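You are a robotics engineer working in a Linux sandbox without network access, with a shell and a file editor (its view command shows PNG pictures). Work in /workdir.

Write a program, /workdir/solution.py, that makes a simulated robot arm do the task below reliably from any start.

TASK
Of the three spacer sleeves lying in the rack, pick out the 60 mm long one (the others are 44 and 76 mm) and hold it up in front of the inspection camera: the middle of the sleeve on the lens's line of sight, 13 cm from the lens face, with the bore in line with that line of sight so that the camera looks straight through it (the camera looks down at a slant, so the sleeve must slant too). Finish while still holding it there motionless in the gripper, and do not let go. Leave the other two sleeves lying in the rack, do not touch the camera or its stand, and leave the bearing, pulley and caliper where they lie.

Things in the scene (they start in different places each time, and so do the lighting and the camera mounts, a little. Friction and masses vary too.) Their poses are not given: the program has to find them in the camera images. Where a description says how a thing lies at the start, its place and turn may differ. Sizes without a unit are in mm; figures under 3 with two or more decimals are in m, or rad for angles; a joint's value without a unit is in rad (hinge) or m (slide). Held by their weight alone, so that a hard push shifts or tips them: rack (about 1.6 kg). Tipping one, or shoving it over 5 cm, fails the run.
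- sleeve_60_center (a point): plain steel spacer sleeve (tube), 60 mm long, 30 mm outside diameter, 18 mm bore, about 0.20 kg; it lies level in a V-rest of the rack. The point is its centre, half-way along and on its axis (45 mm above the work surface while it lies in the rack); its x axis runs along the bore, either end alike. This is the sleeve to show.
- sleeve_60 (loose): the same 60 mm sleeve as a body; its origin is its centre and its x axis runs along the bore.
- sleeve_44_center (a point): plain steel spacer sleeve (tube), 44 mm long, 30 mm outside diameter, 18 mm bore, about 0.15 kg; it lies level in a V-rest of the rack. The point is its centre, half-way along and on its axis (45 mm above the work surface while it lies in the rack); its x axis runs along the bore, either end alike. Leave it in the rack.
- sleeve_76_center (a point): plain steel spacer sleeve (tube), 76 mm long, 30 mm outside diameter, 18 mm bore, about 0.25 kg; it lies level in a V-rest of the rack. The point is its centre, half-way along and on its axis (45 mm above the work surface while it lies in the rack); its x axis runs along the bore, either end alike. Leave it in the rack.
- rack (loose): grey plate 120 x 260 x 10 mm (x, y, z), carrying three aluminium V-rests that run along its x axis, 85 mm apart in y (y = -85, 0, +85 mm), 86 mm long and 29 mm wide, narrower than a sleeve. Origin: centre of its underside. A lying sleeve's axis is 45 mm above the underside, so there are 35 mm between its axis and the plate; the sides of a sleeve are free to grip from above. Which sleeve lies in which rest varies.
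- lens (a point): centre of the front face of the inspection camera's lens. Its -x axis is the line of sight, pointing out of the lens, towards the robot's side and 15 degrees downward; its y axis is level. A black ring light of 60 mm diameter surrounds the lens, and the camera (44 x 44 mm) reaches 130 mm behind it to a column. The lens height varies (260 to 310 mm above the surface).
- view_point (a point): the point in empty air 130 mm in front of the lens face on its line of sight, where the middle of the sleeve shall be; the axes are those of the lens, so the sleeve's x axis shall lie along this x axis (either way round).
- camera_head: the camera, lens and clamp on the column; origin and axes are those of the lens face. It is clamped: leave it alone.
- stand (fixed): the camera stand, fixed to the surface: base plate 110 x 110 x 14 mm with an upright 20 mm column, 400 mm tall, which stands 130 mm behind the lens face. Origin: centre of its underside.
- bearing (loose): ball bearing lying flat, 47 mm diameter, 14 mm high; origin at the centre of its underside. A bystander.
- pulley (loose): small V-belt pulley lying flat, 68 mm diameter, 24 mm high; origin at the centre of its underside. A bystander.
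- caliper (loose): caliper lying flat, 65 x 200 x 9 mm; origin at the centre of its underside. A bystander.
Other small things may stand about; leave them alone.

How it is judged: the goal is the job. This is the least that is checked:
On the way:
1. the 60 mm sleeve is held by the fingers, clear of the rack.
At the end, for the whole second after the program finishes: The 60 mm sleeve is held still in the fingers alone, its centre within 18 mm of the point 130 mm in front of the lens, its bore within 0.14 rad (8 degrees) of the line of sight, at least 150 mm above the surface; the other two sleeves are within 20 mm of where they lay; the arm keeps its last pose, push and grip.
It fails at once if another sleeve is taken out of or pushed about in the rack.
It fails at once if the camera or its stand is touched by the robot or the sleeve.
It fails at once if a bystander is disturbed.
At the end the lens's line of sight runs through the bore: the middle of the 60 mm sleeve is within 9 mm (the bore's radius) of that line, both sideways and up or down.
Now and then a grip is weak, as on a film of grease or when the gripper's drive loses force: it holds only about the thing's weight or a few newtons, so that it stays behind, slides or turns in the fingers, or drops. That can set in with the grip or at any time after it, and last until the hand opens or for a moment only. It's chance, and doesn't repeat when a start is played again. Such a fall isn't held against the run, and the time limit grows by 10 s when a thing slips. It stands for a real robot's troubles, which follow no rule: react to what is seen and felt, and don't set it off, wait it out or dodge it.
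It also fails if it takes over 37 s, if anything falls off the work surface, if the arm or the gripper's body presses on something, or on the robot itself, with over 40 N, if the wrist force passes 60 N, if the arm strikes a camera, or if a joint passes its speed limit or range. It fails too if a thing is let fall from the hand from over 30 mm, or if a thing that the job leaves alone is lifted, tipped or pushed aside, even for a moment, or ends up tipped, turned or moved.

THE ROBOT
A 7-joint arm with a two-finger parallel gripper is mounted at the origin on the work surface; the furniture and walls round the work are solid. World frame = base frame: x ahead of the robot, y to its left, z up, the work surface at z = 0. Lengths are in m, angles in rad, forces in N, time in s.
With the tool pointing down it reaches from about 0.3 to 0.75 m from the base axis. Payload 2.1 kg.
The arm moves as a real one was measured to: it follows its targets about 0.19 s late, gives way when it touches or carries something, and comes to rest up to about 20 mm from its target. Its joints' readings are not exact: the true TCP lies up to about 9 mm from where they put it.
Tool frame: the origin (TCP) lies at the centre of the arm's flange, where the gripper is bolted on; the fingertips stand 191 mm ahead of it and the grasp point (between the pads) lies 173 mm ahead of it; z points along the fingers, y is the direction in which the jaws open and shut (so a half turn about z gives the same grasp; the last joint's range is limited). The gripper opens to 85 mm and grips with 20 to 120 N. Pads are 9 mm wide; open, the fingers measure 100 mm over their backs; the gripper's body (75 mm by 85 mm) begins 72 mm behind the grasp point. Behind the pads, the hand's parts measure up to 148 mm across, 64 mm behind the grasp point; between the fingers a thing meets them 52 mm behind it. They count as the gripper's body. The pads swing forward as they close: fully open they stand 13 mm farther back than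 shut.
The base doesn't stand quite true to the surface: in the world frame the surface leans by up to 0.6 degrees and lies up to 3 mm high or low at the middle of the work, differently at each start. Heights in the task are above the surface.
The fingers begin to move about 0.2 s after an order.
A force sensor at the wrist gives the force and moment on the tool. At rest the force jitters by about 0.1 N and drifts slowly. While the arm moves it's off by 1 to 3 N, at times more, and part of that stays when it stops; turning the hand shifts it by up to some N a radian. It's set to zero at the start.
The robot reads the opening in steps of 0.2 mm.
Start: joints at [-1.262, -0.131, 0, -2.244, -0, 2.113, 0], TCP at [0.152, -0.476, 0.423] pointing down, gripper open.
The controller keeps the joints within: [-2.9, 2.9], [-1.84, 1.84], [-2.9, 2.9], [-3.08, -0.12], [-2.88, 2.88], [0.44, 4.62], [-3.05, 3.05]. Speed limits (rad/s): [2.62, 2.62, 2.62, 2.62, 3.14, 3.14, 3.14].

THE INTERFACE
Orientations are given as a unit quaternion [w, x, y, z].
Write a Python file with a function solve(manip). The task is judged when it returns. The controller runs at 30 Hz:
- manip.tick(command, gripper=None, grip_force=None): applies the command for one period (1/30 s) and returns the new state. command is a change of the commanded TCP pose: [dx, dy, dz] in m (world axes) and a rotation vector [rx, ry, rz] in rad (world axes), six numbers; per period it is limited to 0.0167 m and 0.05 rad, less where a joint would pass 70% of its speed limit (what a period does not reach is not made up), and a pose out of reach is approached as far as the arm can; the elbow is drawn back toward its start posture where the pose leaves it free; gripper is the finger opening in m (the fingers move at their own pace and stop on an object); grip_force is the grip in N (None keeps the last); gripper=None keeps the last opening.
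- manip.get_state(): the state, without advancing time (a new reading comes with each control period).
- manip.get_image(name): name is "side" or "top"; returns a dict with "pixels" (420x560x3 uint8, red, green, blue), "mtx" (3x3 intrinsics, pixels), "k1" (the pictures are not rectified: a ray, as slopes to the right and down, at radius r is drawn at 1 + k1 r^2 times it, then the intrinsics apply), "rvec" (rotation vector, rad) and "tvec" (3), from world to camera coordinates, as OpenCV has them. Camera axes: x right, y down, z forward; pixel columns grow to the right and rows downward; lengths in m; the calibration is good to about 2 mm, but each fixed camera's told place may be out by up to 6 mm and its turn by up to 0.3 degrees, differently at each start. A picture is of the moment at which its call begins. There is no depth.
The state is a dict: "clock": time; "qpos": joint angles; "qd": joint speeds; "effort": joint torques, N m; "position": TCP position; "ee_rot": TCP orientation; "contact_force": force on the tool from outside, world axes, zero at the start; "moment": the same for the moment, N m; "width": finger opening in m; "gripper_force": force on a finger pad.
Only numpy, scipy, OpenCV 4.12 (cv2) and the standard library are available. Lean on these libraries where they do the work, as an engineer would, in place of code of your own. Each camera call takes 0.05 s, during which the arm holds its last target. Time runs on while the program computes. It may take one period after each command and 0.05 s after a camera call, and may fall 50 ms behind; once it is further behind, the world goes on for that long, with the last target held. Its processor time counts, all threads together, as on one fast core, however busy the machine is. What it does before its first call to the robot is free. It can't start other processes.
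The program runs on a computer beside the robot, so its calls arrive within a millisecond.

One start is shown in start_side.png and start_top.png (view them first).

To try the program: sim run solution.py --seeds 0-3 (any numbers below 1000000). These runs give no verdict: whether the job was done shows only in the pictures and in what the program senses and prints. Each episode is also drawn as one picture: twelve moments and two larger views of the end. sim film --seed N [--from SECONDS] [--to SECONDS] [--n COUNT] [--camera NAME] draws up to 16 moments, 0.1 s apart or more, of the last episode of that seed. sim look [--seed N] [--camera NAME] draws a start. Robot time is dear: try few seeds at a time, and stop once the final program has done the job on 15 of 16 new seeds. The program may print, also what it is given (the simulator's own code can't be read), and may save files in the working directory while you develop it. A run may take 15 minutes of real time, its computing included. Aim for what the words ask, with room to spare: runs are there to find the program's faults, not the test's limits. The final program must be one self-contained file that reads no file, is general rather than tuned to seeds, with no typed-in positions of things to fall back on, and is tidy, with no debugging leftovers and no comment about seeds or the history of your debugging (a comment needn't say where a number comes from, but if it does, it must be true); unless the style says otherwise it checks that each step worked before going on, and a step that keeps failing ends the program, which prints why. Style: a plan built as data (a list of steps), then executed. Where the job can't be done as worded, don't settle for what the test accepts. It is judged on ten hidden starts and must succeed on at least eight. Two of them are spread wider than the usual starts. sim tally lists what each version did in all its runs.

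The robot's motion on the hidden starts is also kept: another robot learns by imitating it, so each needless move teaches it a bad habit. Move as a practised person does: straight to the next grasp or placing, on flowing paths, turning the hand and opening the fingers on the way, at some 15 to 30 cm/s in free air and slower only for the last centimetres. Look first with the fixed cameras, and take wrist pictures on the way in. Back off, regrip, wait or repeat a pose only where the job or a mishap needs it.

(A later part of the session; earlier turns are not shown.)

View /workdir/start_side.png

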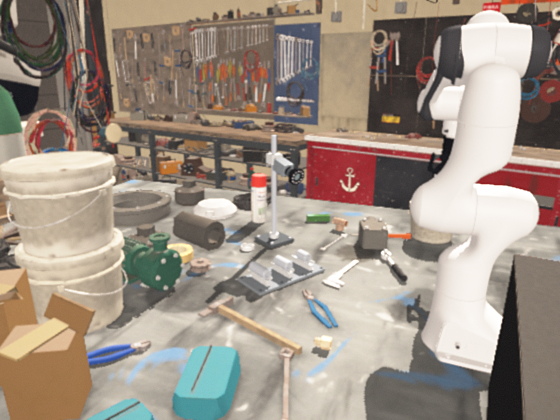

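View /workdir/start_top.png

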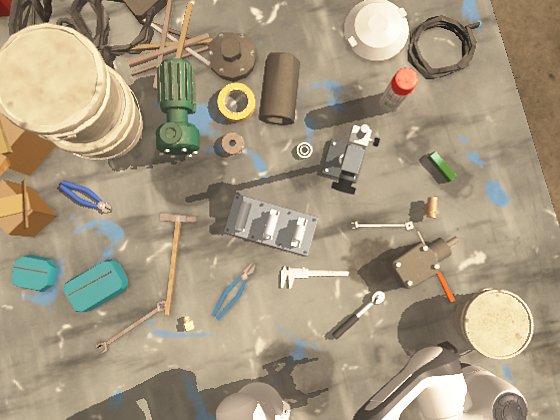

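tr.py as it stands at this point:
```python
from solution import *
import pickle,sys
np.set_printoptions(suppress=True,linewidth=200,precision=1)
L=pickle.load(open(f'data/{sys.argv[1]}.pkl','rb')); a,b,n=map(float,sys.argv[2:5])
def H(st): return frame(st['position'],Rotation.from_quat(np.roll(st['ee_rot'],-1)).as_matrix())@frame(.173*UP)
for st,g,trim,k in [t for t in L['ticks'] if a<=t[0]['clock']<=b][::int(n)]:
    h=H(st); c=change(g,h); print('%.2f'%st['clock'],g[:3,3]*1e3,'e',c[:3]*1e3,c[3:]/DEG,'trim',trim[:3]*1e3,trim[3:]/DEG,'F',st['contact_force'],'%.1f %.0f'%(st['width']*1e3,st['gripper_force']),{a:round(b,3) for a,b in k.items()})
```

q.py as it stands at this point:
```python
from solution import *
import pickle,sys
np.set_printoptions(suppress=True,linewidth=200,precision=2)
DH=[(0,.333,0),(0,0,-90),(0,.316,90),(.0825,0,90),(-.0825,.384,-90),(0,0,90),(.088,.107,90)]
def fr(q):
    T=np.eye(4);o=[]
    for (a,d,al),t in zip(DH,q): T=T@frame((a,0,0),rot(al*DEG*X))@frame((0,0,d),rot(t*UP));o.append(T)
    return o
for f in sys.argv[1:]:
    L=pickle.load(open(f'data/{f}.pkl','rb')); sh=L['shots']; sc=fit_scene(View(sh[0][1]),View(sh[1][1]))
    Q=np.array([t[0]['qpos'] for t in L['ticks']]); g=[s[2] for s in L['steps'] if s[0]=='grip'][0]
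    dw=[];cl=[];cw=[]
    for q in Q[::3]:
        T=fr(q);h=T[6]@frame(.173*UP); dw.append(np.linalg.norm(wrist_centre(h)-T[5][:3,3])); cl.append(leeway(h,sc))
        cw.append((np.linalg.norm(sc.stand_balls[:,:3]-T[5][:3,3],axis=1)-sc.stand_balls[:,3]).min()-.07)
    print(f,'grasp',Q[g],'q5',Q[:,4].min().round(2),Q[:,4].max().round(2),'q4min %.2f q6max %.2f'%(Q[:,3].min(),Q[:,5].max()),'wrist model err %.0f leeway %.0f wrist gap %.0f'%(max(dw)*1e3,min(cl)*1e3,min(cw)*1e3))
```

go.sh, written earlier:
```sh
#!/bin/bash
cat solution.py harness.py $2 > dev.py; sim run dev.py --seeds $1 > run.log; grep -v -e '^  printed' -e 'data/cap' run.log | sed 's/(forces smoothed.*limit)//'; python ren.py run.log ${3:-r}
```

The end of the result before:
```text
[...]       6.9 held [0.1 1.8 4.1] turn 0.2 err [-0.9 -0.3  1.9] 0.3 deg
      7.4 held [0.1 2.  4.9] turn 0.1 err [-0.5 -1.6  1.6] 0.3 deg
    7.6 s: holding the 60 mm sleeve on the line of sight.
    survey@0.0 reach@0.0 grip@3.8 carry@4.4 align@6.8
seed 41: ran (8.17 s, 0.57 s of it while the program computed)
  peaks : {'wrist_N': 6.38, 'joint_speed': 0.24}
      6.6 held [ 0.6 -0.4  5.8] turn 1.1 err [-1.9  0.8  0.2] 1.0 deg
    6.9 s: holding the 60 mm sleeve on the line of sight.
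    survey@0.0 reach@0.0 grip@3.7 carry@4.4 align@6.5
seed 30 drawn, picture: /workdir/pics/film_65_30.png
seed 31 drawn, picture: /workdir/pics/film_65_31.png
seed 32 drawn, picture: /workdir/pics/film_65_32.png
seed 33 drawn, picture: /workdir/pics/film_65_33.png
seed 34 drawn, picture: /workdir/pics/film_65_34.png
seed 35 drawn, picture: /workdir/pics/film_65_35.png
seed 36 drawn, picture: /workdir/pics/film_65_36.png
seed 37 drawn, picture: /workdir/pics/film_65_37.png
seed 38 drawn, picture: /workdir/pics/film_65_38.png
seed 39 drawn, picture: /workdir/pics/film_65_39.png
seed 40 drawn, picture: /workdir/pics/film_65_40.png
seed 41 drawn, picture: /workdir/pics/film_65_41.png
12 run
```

```bash
cd /workdir; export OMP_NUM_THREADS=1; python tr.py r32 4.3 6.0 2 | cut -c1-145; python q.py r{30..41}; cat >> harness.py <<'E'
_solve0 = _solve
def _solve(m):
    _solve0(m)
    if not _J or _J[0].scene is None: return
    job = _J[0]; arm = job.arm; P = []
    for _ in range(30):
        arm.read(m.m.tick(np.zeros(6))); P.append(arm.hand[:3, 3])
    P = np.array(P); vs = job.look(); sc = job.scene
    print('  after: drift %.1f mm, top speed %.1f mm/s' % (np.linalg.norm(P[-1] - P[0]) * 1e3, np.linalg.norm(P[3:] - P[:-3], axis=1).max() * 1e4))
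    if arm.holding(): measure_held(vs, arm.hand, job.in_hand)
    for v in vs: v.novel = v.image
    f = [Fit(lambda p: placed(sc.rack @ frame((p[0], p[1], 0), rot(p[2] * UP)), PLATE), [0, 0, 0], [.01, .01, .05], v[:1], placed(sc.rack, FILLED_RESTS)).refine(4, 3, 2, 1.5).value for v in (sc.views, vs)]
    print('  rack moved', ((f[1] - f[0]) * [1e3, 1e3, 1 / DEG]).round(1))
E
cat > inj_drop.py <<'E'

_S = dict(n=0)
def _INJECT(k):
    st = _LOG['steps']
    if st[-1][0] == 'carry' and sum(s[0] == 'carry' for s in st) == 1:
        if 'at' not in _S: _S['at'] = _TICKS[int(abs(_J[0].scene.rack[0, 3]) * 1e3) % len(_TICKS)]; print('drop at tick', _S['at'])
        _S['n'] += 1
        if _S['n'] == _S['at']: k = dict(k, gripper=_W)
        if _S['n'] == _S['at'] + _N: k = dict(k, gripper=0.0)
    return k
E
(cat inj_drop.py; echo '_TICKS,_W,_N=[14,24,36,50],.0335,5') > i1.py; ./go.sh 20,23,27,28 i1.py d;  (cat inj_drop.py; echo '_TICKS,_W,_N=[30,40],.02985,18') > i2.py; ./go.sh 32,37,3 i2.py w
```

```text
4.30 [584.1 170.7  58.3] e [-7.6 -4.   9.3] [0.2 0.7 0.4] trim [ 5.4  2.  -0.7] [-0.1 -0.4 -0.3] F [1.3 1.3 0.3] 66.0 0 {'gripper': 0.066}
4.37 [584.6 170.8  55.4] e [-6.8 -4.3  5.6] [0.2 0.7 0.4] trim [5.7 2.7 0.4] [-0.1 -0.5 -0.4] F [ 1.6 -0.3 -0. ] 66.0 0 {'gripper': 0.066}
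4.43 [584.9 170.8  53.8] e [-5.9 -3.6  2.8] [0.2 0.7 0.3] trim [6.1 3.2 1.2] [-0.1 -0.6 -0.4] F [1.6 0.7 0.1] 66.0 0 {'gripper': 0.066}
4.50 [584.9 170.8  53.8] e [-4.7 -2.4  0.2] [0.2 0.6 0.3] trim [6.5 3.3 1.6] [-0.1 -0.6 -0.4] F [1.5 1.  0.3] 66.0 0 {'gripper': 0.066}
4.57 [584.9 170.8  53.8] e [-3.6 -1.  -0.9] [0.1 0.5 0.4] trim [6.9 3.1 1.8] [-0.1 -0.7 -0.5] F [ 1.6  1.2 -0.8] 66.0 0 {'gripper': 0.066}
4.63 [584.9 170.8  53.8] e [-2.6 -0.  -0.9] [-0.   0.3  0.4] trim [7.2 2.9 1.7] [-0.1 -0.7 -0.6] F [ 1.5  1.3 -0.4] 66.0 0 {'gripper': 0.066}
4.70 [584.9 170.8  53.8] e [-1.7  0.5 -0.4] [-0.1  0.2  0.4] trim [7.4 2.6 1.6] [-0.1 -0.8 -0.7] F [1.8 1.2 0.1] 66.0 0 {'gripper': 0.066}
4.77 [584.9 170.8  53.8] e [-0.7  0.5  0.1] [-0.2  0.1  0.4] trim [7.3 2.4 1.5] [-0.  -0.7 -0.8] F [1.9 1.1 0.2] 66.0 0 {'gripper': 0.066}
4.83 [584.9 170.8  53.8] e [0.1 0.1 0.3] [-0.3 -0.1  0.4] trim [7.3 2.3 1.4] [ 0.  -0.7 -0.8] F [1.9 0.9 0.3] 66.0 0 {'gripper': np.float64(0.05)
4.90 [584.9 170.8  53.8] e [ 0.6 -0.7  0.2] [-0.4 -0.1  0.4] trim [7.3 2.3 1.4] [ 0.  -0.7 -0.8] F [1.5 0.9 0.5] 66.0 0 {'gripper': np.float64(0.
4.97 [584.9 170.8  53.8] e [ 1.  -1.5  0.1] [-0.5 -0.2  0.4] trim [7.3 2.3 1.4] [ 0.  -0.7 -0.8] F [1.8 0.9 0.1] 66.0 0 {'gripper': np.float64(0.
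5.03 [584.9 170.8  53.8] e [ 1.2 -2.  -0.1] [-0.6 -0.2  0.3] trim [7.3 2.3 1.4] [ 0.  -0.7 -0.8] F [1.6 0.9 0.2] 57.5 0 {'gripper': np.float64(0.
5.10 [584.9 170.8  53.8] e [ 1.3 -2.2 -0.2] [-0.6 -0.2  0.2] trim [7.3 2.3 1.4] [ 0.  -0.7 -0.8] F [1.6 0.9 0.2] 47.6 0 {'gripper': np.float64(0.
5.17 [584.9 170.8  53.8] e [ 1.6 -2.8 -0.4] [-0.6 -0.2  0. ] trim [7.3 2.3 1.4] [ 0.  -0.7 -0.8] F [1.9 0.5 0.4] 42.3 0 {'gripper': np.float64(0.
5.23 [584.9 170.8  53.8] e [ 2.1 -4.8 -0.6] [-0.7 -0.3 -0.2] trim [7.3 2.3 1.4] [ 0.  -0.7 -0.8] F [ 1.2 -0.1  0.2] 38.4 0 {'gripper': np.float64
5.30 [585.5 167.7  53.8] e [ 2.1 -3.7 -0.8] [-0.8 -0.3 -0.5] trim [7.3 2.3 1.4] [ 0.  -0.7 -0.8] F [ 1.8 -0.9  1. ] 34.3 1 {'gripper': np.float64
5.37 [585.5 167.7  53.8] e [ 2.6 -5.5 -1. ] [-0.8 -0.3 -0.7] trim [7.3 2.3 1.4] [ 0.  -0.7 -0.8] F [ 1.5 -1.1  0. ] 30.4 1 {'gripper': np.float64
5.43 [585.5 167.7  53.8] e [ 3.  -5.7 -0.8] [-0.7 -0.3 -0.9] trim [7.3 2.3 1.4] [ 0.  -0.7 -0.8] F [ 1.3 -1.5  3.1] 28.4 26 {'gripper': 0.0}
5.50 [585.1 167.7  55.6] e [ 3.5 -5.6 -2.6] [-0.7 -0.3 -1. ] trim [5.5 5.5 1.8] [ 0.3 -0.6 -0.2] F [ 0.1 -1.1  3.5] 28.4 26 {'grip_force': 25}
5.57 [584.6 167.6  58.2] e [ 4.2 -5.3 -5.1] [-0.7 -0.3 -1.2] trim [4.8 6.3 1.9] [ 0.4 -0.5  0.1] F [ 0.7 -2.7  3.5] 28.4 26 {'grip_force': 25}
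5.63 [584.  167.5  61.6] e [ 4.9 -5.  -8.4] [-0.6 -0.2 -1.1] trim [4.1 7.3 2.3] [ 0.5 -0.5  0.3] F [ 2.1 -3.2  1.4] 28.4 25 {'grip_force': 25}
5.70 [583.1 167.3  66. ] e [  5.7  -4.8 -12.6] [-0.4 -0.2 -1.1] trim [3.2 8.2 3.2] [ 0.6 -0.4  0.5] F [ 2.  -3.5 -0.4] 28.4 25 {'grip_force': 25}
5.77 [582.1 167.2  71.2] e [  6.8  -4.4 -17.6] [-0.3 -0.1 -1. ] trim [2.2 8.8 4.7] [ 0.6 -0.4  0.6] F [ 2.4 -3.5 -2.7] 28.4 25 {'grip_force': 25}
5.83 [580.9 167.   77.2] e [  7.9  -3.8 -23.4] [-0.1 -0.  -0.8] trim [1.1 9.2 7. ] [ 0.5 -0.4  0.7] F [ 2.8 -3.3 -5.3] 28.4 25 {'grip_force': 25}
5.90 [579.6 166.7  84.1] e [  9.1  -2.4 -29.5] [ 0.1 -0.  -0.7] trim [-0.1  9.1  9.8] [ 0.5 -0.4  0.8] F [ 1.9 -2.6 -6.5] 28.4 25 {'grip_force': 
5.97 [578.1 166.5  91.9] e [ 10.6  -0.8 -34.6] [ 0.2  0.  -0.4] trim [-1.5  8.4 12.7] [ 0.3 -0.4  0.8] F [ 2.6 -2.2 -6.3] 28.4 25 {'grip_force': 
r30 grasp [-0.09  0.11  0.23 -2.67 -0.05  2.99 -0.37] q5 -0.05 0.24 q4min -2.89 q6max 2.99 wrist model err 15 leeway 60 wrist gap 196
r31 grasp [-0.05  0.47  0.19 -2.06 -0.27  2.71  0.32] q5 -0.27 0.15 q4min -2.80 q6max 2.73 wrist model err 16 leeway 58 wrist gap 141
r32 grasp [ 0.06  0.4   0.21 -2.19 -0.27  2.76  0.31] q5 -0.27 0.21 q4min -2.74 q6max 2.77 wrist model err 17 leeway 63 wrist gap 237
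r33 grasp [-0.13  0.3   0.2  -2.35 -0.16  2.83  0.08] q5 -0.21 0.21 q4min -2.81 q6max 2.83 wrist model err 13 leeway 57 wrist gap 118
r34 grasp [-0.19  0.22  0.24 -2.49 -0.3   2.88  0.4 ] q5 -0.3 0.19 q4min -2.76 q6max 2.89 wrist model err 19 leeway 66 wrist gap 198
r35 grasp [-0.44  0.12  0.21 -2.65  0.04  2.95 -0.2 ] q5 -0.0 0.19 q4min -2.74 q6max 2.96 wrist model err 12 leeway 68 wrist gap 211
r36 grasp [-0.49  0.15  0.23 -2.6  -0.22  2.92  0.3 ] q5 -0.22 0.25 q4min -2.71 q6max 2.92 wrist model err 15 leeway 69 wrist gap 244
r37 grasp [-0.46  0.46  0.16 -2.08 -0.07  2.73 -0.5 ] q5 -0.08 0.21 q4min -2.55 q6max 2.74 wrist model err 13 leeway 41 wrist gap 131
r38 grasp [-0.19  0.18  0.19 -2.56 -0.14  2.94 -0.23] q5 -0.14 0.17 q4min -2.78 q6max 2.94 wrist model err 11 leeway 65 wrist gap 269
r39 grasp [ 0.    0.21  0.32 -2.51 -0.36  2.89  0.46] q5 -0.36 0.32 q4min -2.89 q6max 2.90 wrist model err 23 leeway 57 wrist gap 286
r40 grasp [-0.39  0.13  0.27 -2.63 -0.25  2.93  0.36] q5 -0.25 0.18 q4min -2.78 q6max 2.94 wrist model err 16 leeway 67 wrist gap 234
r41 grasp [-0.39  0.29  0.17 -2.37 -0.28  2.85  0.07] q5 -0.28 0.08 q4min -2.61 q6max 2.85 wrist model err 18 leeway 38 wrist gap 141
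seed 20: ran (33.67 s, 4.91 s of it while the program computed)
  peaks : {'wrist_N': 26.42, 'joint_speed': 0.51}
    drop at tick 50
    7.0 s, carry: the sleeve slipped out of the fingers
      29.9 held [ 3.   0.2 13.1] turn 0.4 err [ 1.8  2.1 -6.7] 0.4 deg
      30.9 held [ 2.7  0.3 13.5] turn 0.5 err [ 0.7 -0.1  0.6] 0.5 deg
    31.1 s: holding the 60 mm sleeve on the line of sight.
      after: drift 0.8 mm, top speed 1.5 mm/s
      32.1 held [ 2.8  0.4 13.9] turn 0.4 err [ 1.  -0.4  1.1] 0.8 deg
      rack moved [-0.   0.2  0. ]
    survey@0.0 reach@0.0 grip@4.3 carry@5.0 find@7.0 lay flat@11.1 reach@21.6 grip@26.4 carry@27.0 align@29.8
seed 23: ran (16.78 s, 1.88 s of it while the program computed)
  peaks : {'wrist_N': 16.82, 'joint_speed': 0.34}
    drop at tick 50
    6.7 s, carry: the sleeve slipped out of the fingers
      14.1 held [2.1 0.  7.5] turn 1.0 err [ 1.  -1.5 -2.4] 1.0 deg
    14.2 s: holding the 60 mm sleeve on the line of sight.
      after: drift 1.7 mm, top speed 2.4 mm/s
      15.3 held [ 2.7 -0.6  6.6] turn 1.1 err [1.6 1.7 0.3] 2.2 deg
      rack moved [-0.9 -0.4 -0.2]
    survey@0.0 reach@0.0 grip@3.9 carry@4.6 find@6.7 lay flat@7.2 reach@7.2 grip@10.9 carry@11.6 align@14.0
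seed 27: ran (36.64 s, 6.44 s of it while the program computed)
  peaks : {'wrist_N': 11.92, 'joint_speed': 0.31}
    drop at tick 24
    6.1 s, carry: the sleeve slipped out of the fingers
      16.5 held [ 14.  -15.4  15.1] turn 21.6 err [ 6.8 15.3 -8.4] 21.5 deg
    16.7 s, align: the sleeve has slid or turned too far in the fingers
    26.7 s, find: the sleeve is not to be seen anywhere within reach
    33.4 s, find: the sleeve is not to be seen anywhere within reach
    Stopped: 'find' keeps failing.
      after: drift 5.2 mm, top speed 13.4 mm/s
      rack moved [ 2.9  3.1 -1.9]
    survey@0.0 reach@0.0 grip@4.2 carry@4.8 find@6.1 lay flat@9.2 reach@9.2 grip@12.9 carry@13.8 align@16.4 put back@16.7 find@19.8 find@26.7
seed 28: ran (20.56 s, 2.16 s of it while the program computed)
  peaks : {'wrist_N': 16.84, 'joint_speed': 0.34}
    drop at tick 24
    5.8 s, carry: the sleeve slipped out of the fingers
      16.4 held [-10.7  -6.2   8.7] turn 1.9 err [-10.7   8.   -5.2] 1.6 deg
      17.8 held [-10.5  -5.7   9.3] turn 0.7 err [ 0.8 -0.9  1.4] 0.8 deg
    18.0 s: holding the 60 mm sleeve on the line of sight.
      after: drift 0.2 mm, top speed 2.0 mm/s
      19.0 held [-10.4  -5.6   9.3] turn 0.4 err [ 0.9 -1.3 -0. ] 0.8 deg
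      rack moved [-0.  -0.  -0.1]
    survey@0.0 reach@0.0 grip@3.9 carry@4.6 find@5.8 lay flat@8.9 reach@8.9 grip@13.1 carry@13.7 align@16.3
seed 20 drawn, picture: /workdir/pics/film_69_20.png
seed 23 drawn, picture: /workdir/pics/film_69_23.png
seed 27 drawn, picture: /workdir/pics/film_69_27.png
seed 28 drawn, picture: /workdir/pics/film_69_28.png
4 run
seed 32: ran (28.25 s, 3.02 s of it while the program computed)
  peaks : {'wrist_N': 14.86, 'joint_speed': 0.58}
    drop at tick 30
      8.5 held [-15.   -8.7  22.8] turn 83.1 err [-14.1   9.1 -19.6] 83.1 deg
    8.8 s, align: the sleeve has slid or turned too far in the fingers
      24.1 held [ -4.5 -10.9   7.3] turn 3.5 err [-3.9 11.2 -3.6] 3.4 deg
      25.5 held [-3.6 -9.9  7.4] turn 0.3 err [-0.2 -1.   1.5] 0.3 deg
    25.7 s: holding the 60 mm sleeve on the line of sight.
      after: drift 0.9 mm, top speed 2.1 mm/s
      26.8 held [-3.7 -9.6  7.6] turn 1.0 err [-0.4 -1.2  2.3] 1.2 deg
      rack moved [-0.   3.9 -0. ]
    survey@0.0 reach@0.0 grip@4.8 carry@5.5 align@8.5 put back@8.8 find@11.7 lay flat@15.8 reach@15.8 grip@20.3 carry@20.9 align@24.1
seed 37: ran (11.27 s, 0.83 s of it while the program computed)
  peaks : {'wrist_N': 6.7, 'joint_speed': 0.24}
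    drop at tick 30
      7.1 held [-1.7 -5.3  8.5] turn 1.4 err [-0.6  6.4 -2.3] 1.7 deg
      8.4 held [-1.2 -5.4  7.6] turn 1.8 err [-1.4  0.8  1.3] 1.7 deg
    8.6 s: holding the 60 mm sleeve on the line of sight.
      after: drift 1.0 mm, top speed 2.3 mm/s
      9.7 held [-1.2 -5.8  7.6] turn 0.6 err [-0.4 -0.5  0.7] 2.3 deg
      rack moved [0.1 0.  0. ]
    survey@0.0 reach@0.0 grip@3.9 carry@4.5 align@7.0
seed 3: ran (27.01 s, 5.08 s of it while the program computed)
  peaks : {'wrist_N': 8.95, 'joint_speed': 0.27}
    drop at tick 40
      7.5 held [-7.8  1.9 17.6] turn 75.6 err [ -7.1  -0.7 -12.7] 75.5 deg
    7.7 s, align: the sleeve has slid or turned too far in the fingers
    17.6 s, find: the sleeve is not to be seen anywhere within reach
    23.9 s, find: the sleeve is not to be seen anywhere within reach
    Stopped: 'find' keeps failing.
      after: drift 4.7 mm, top speed 13.8 mm/s
      rack moved [ 0.1  0.  -0. ]
    survey@0.0 reach@0.0 grip@4.2 carry@4.8 align@7.5 put back@7.7 find@10.4 find@17.6
seed 3 drawn, picture: /workdir/pics/film_72_3.png
seed 32 drawn, picture: /workdir/pics/film_72_32.png
seed 37 drawn, picture: /workdir/pics/film_72_37.png
3 run
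```

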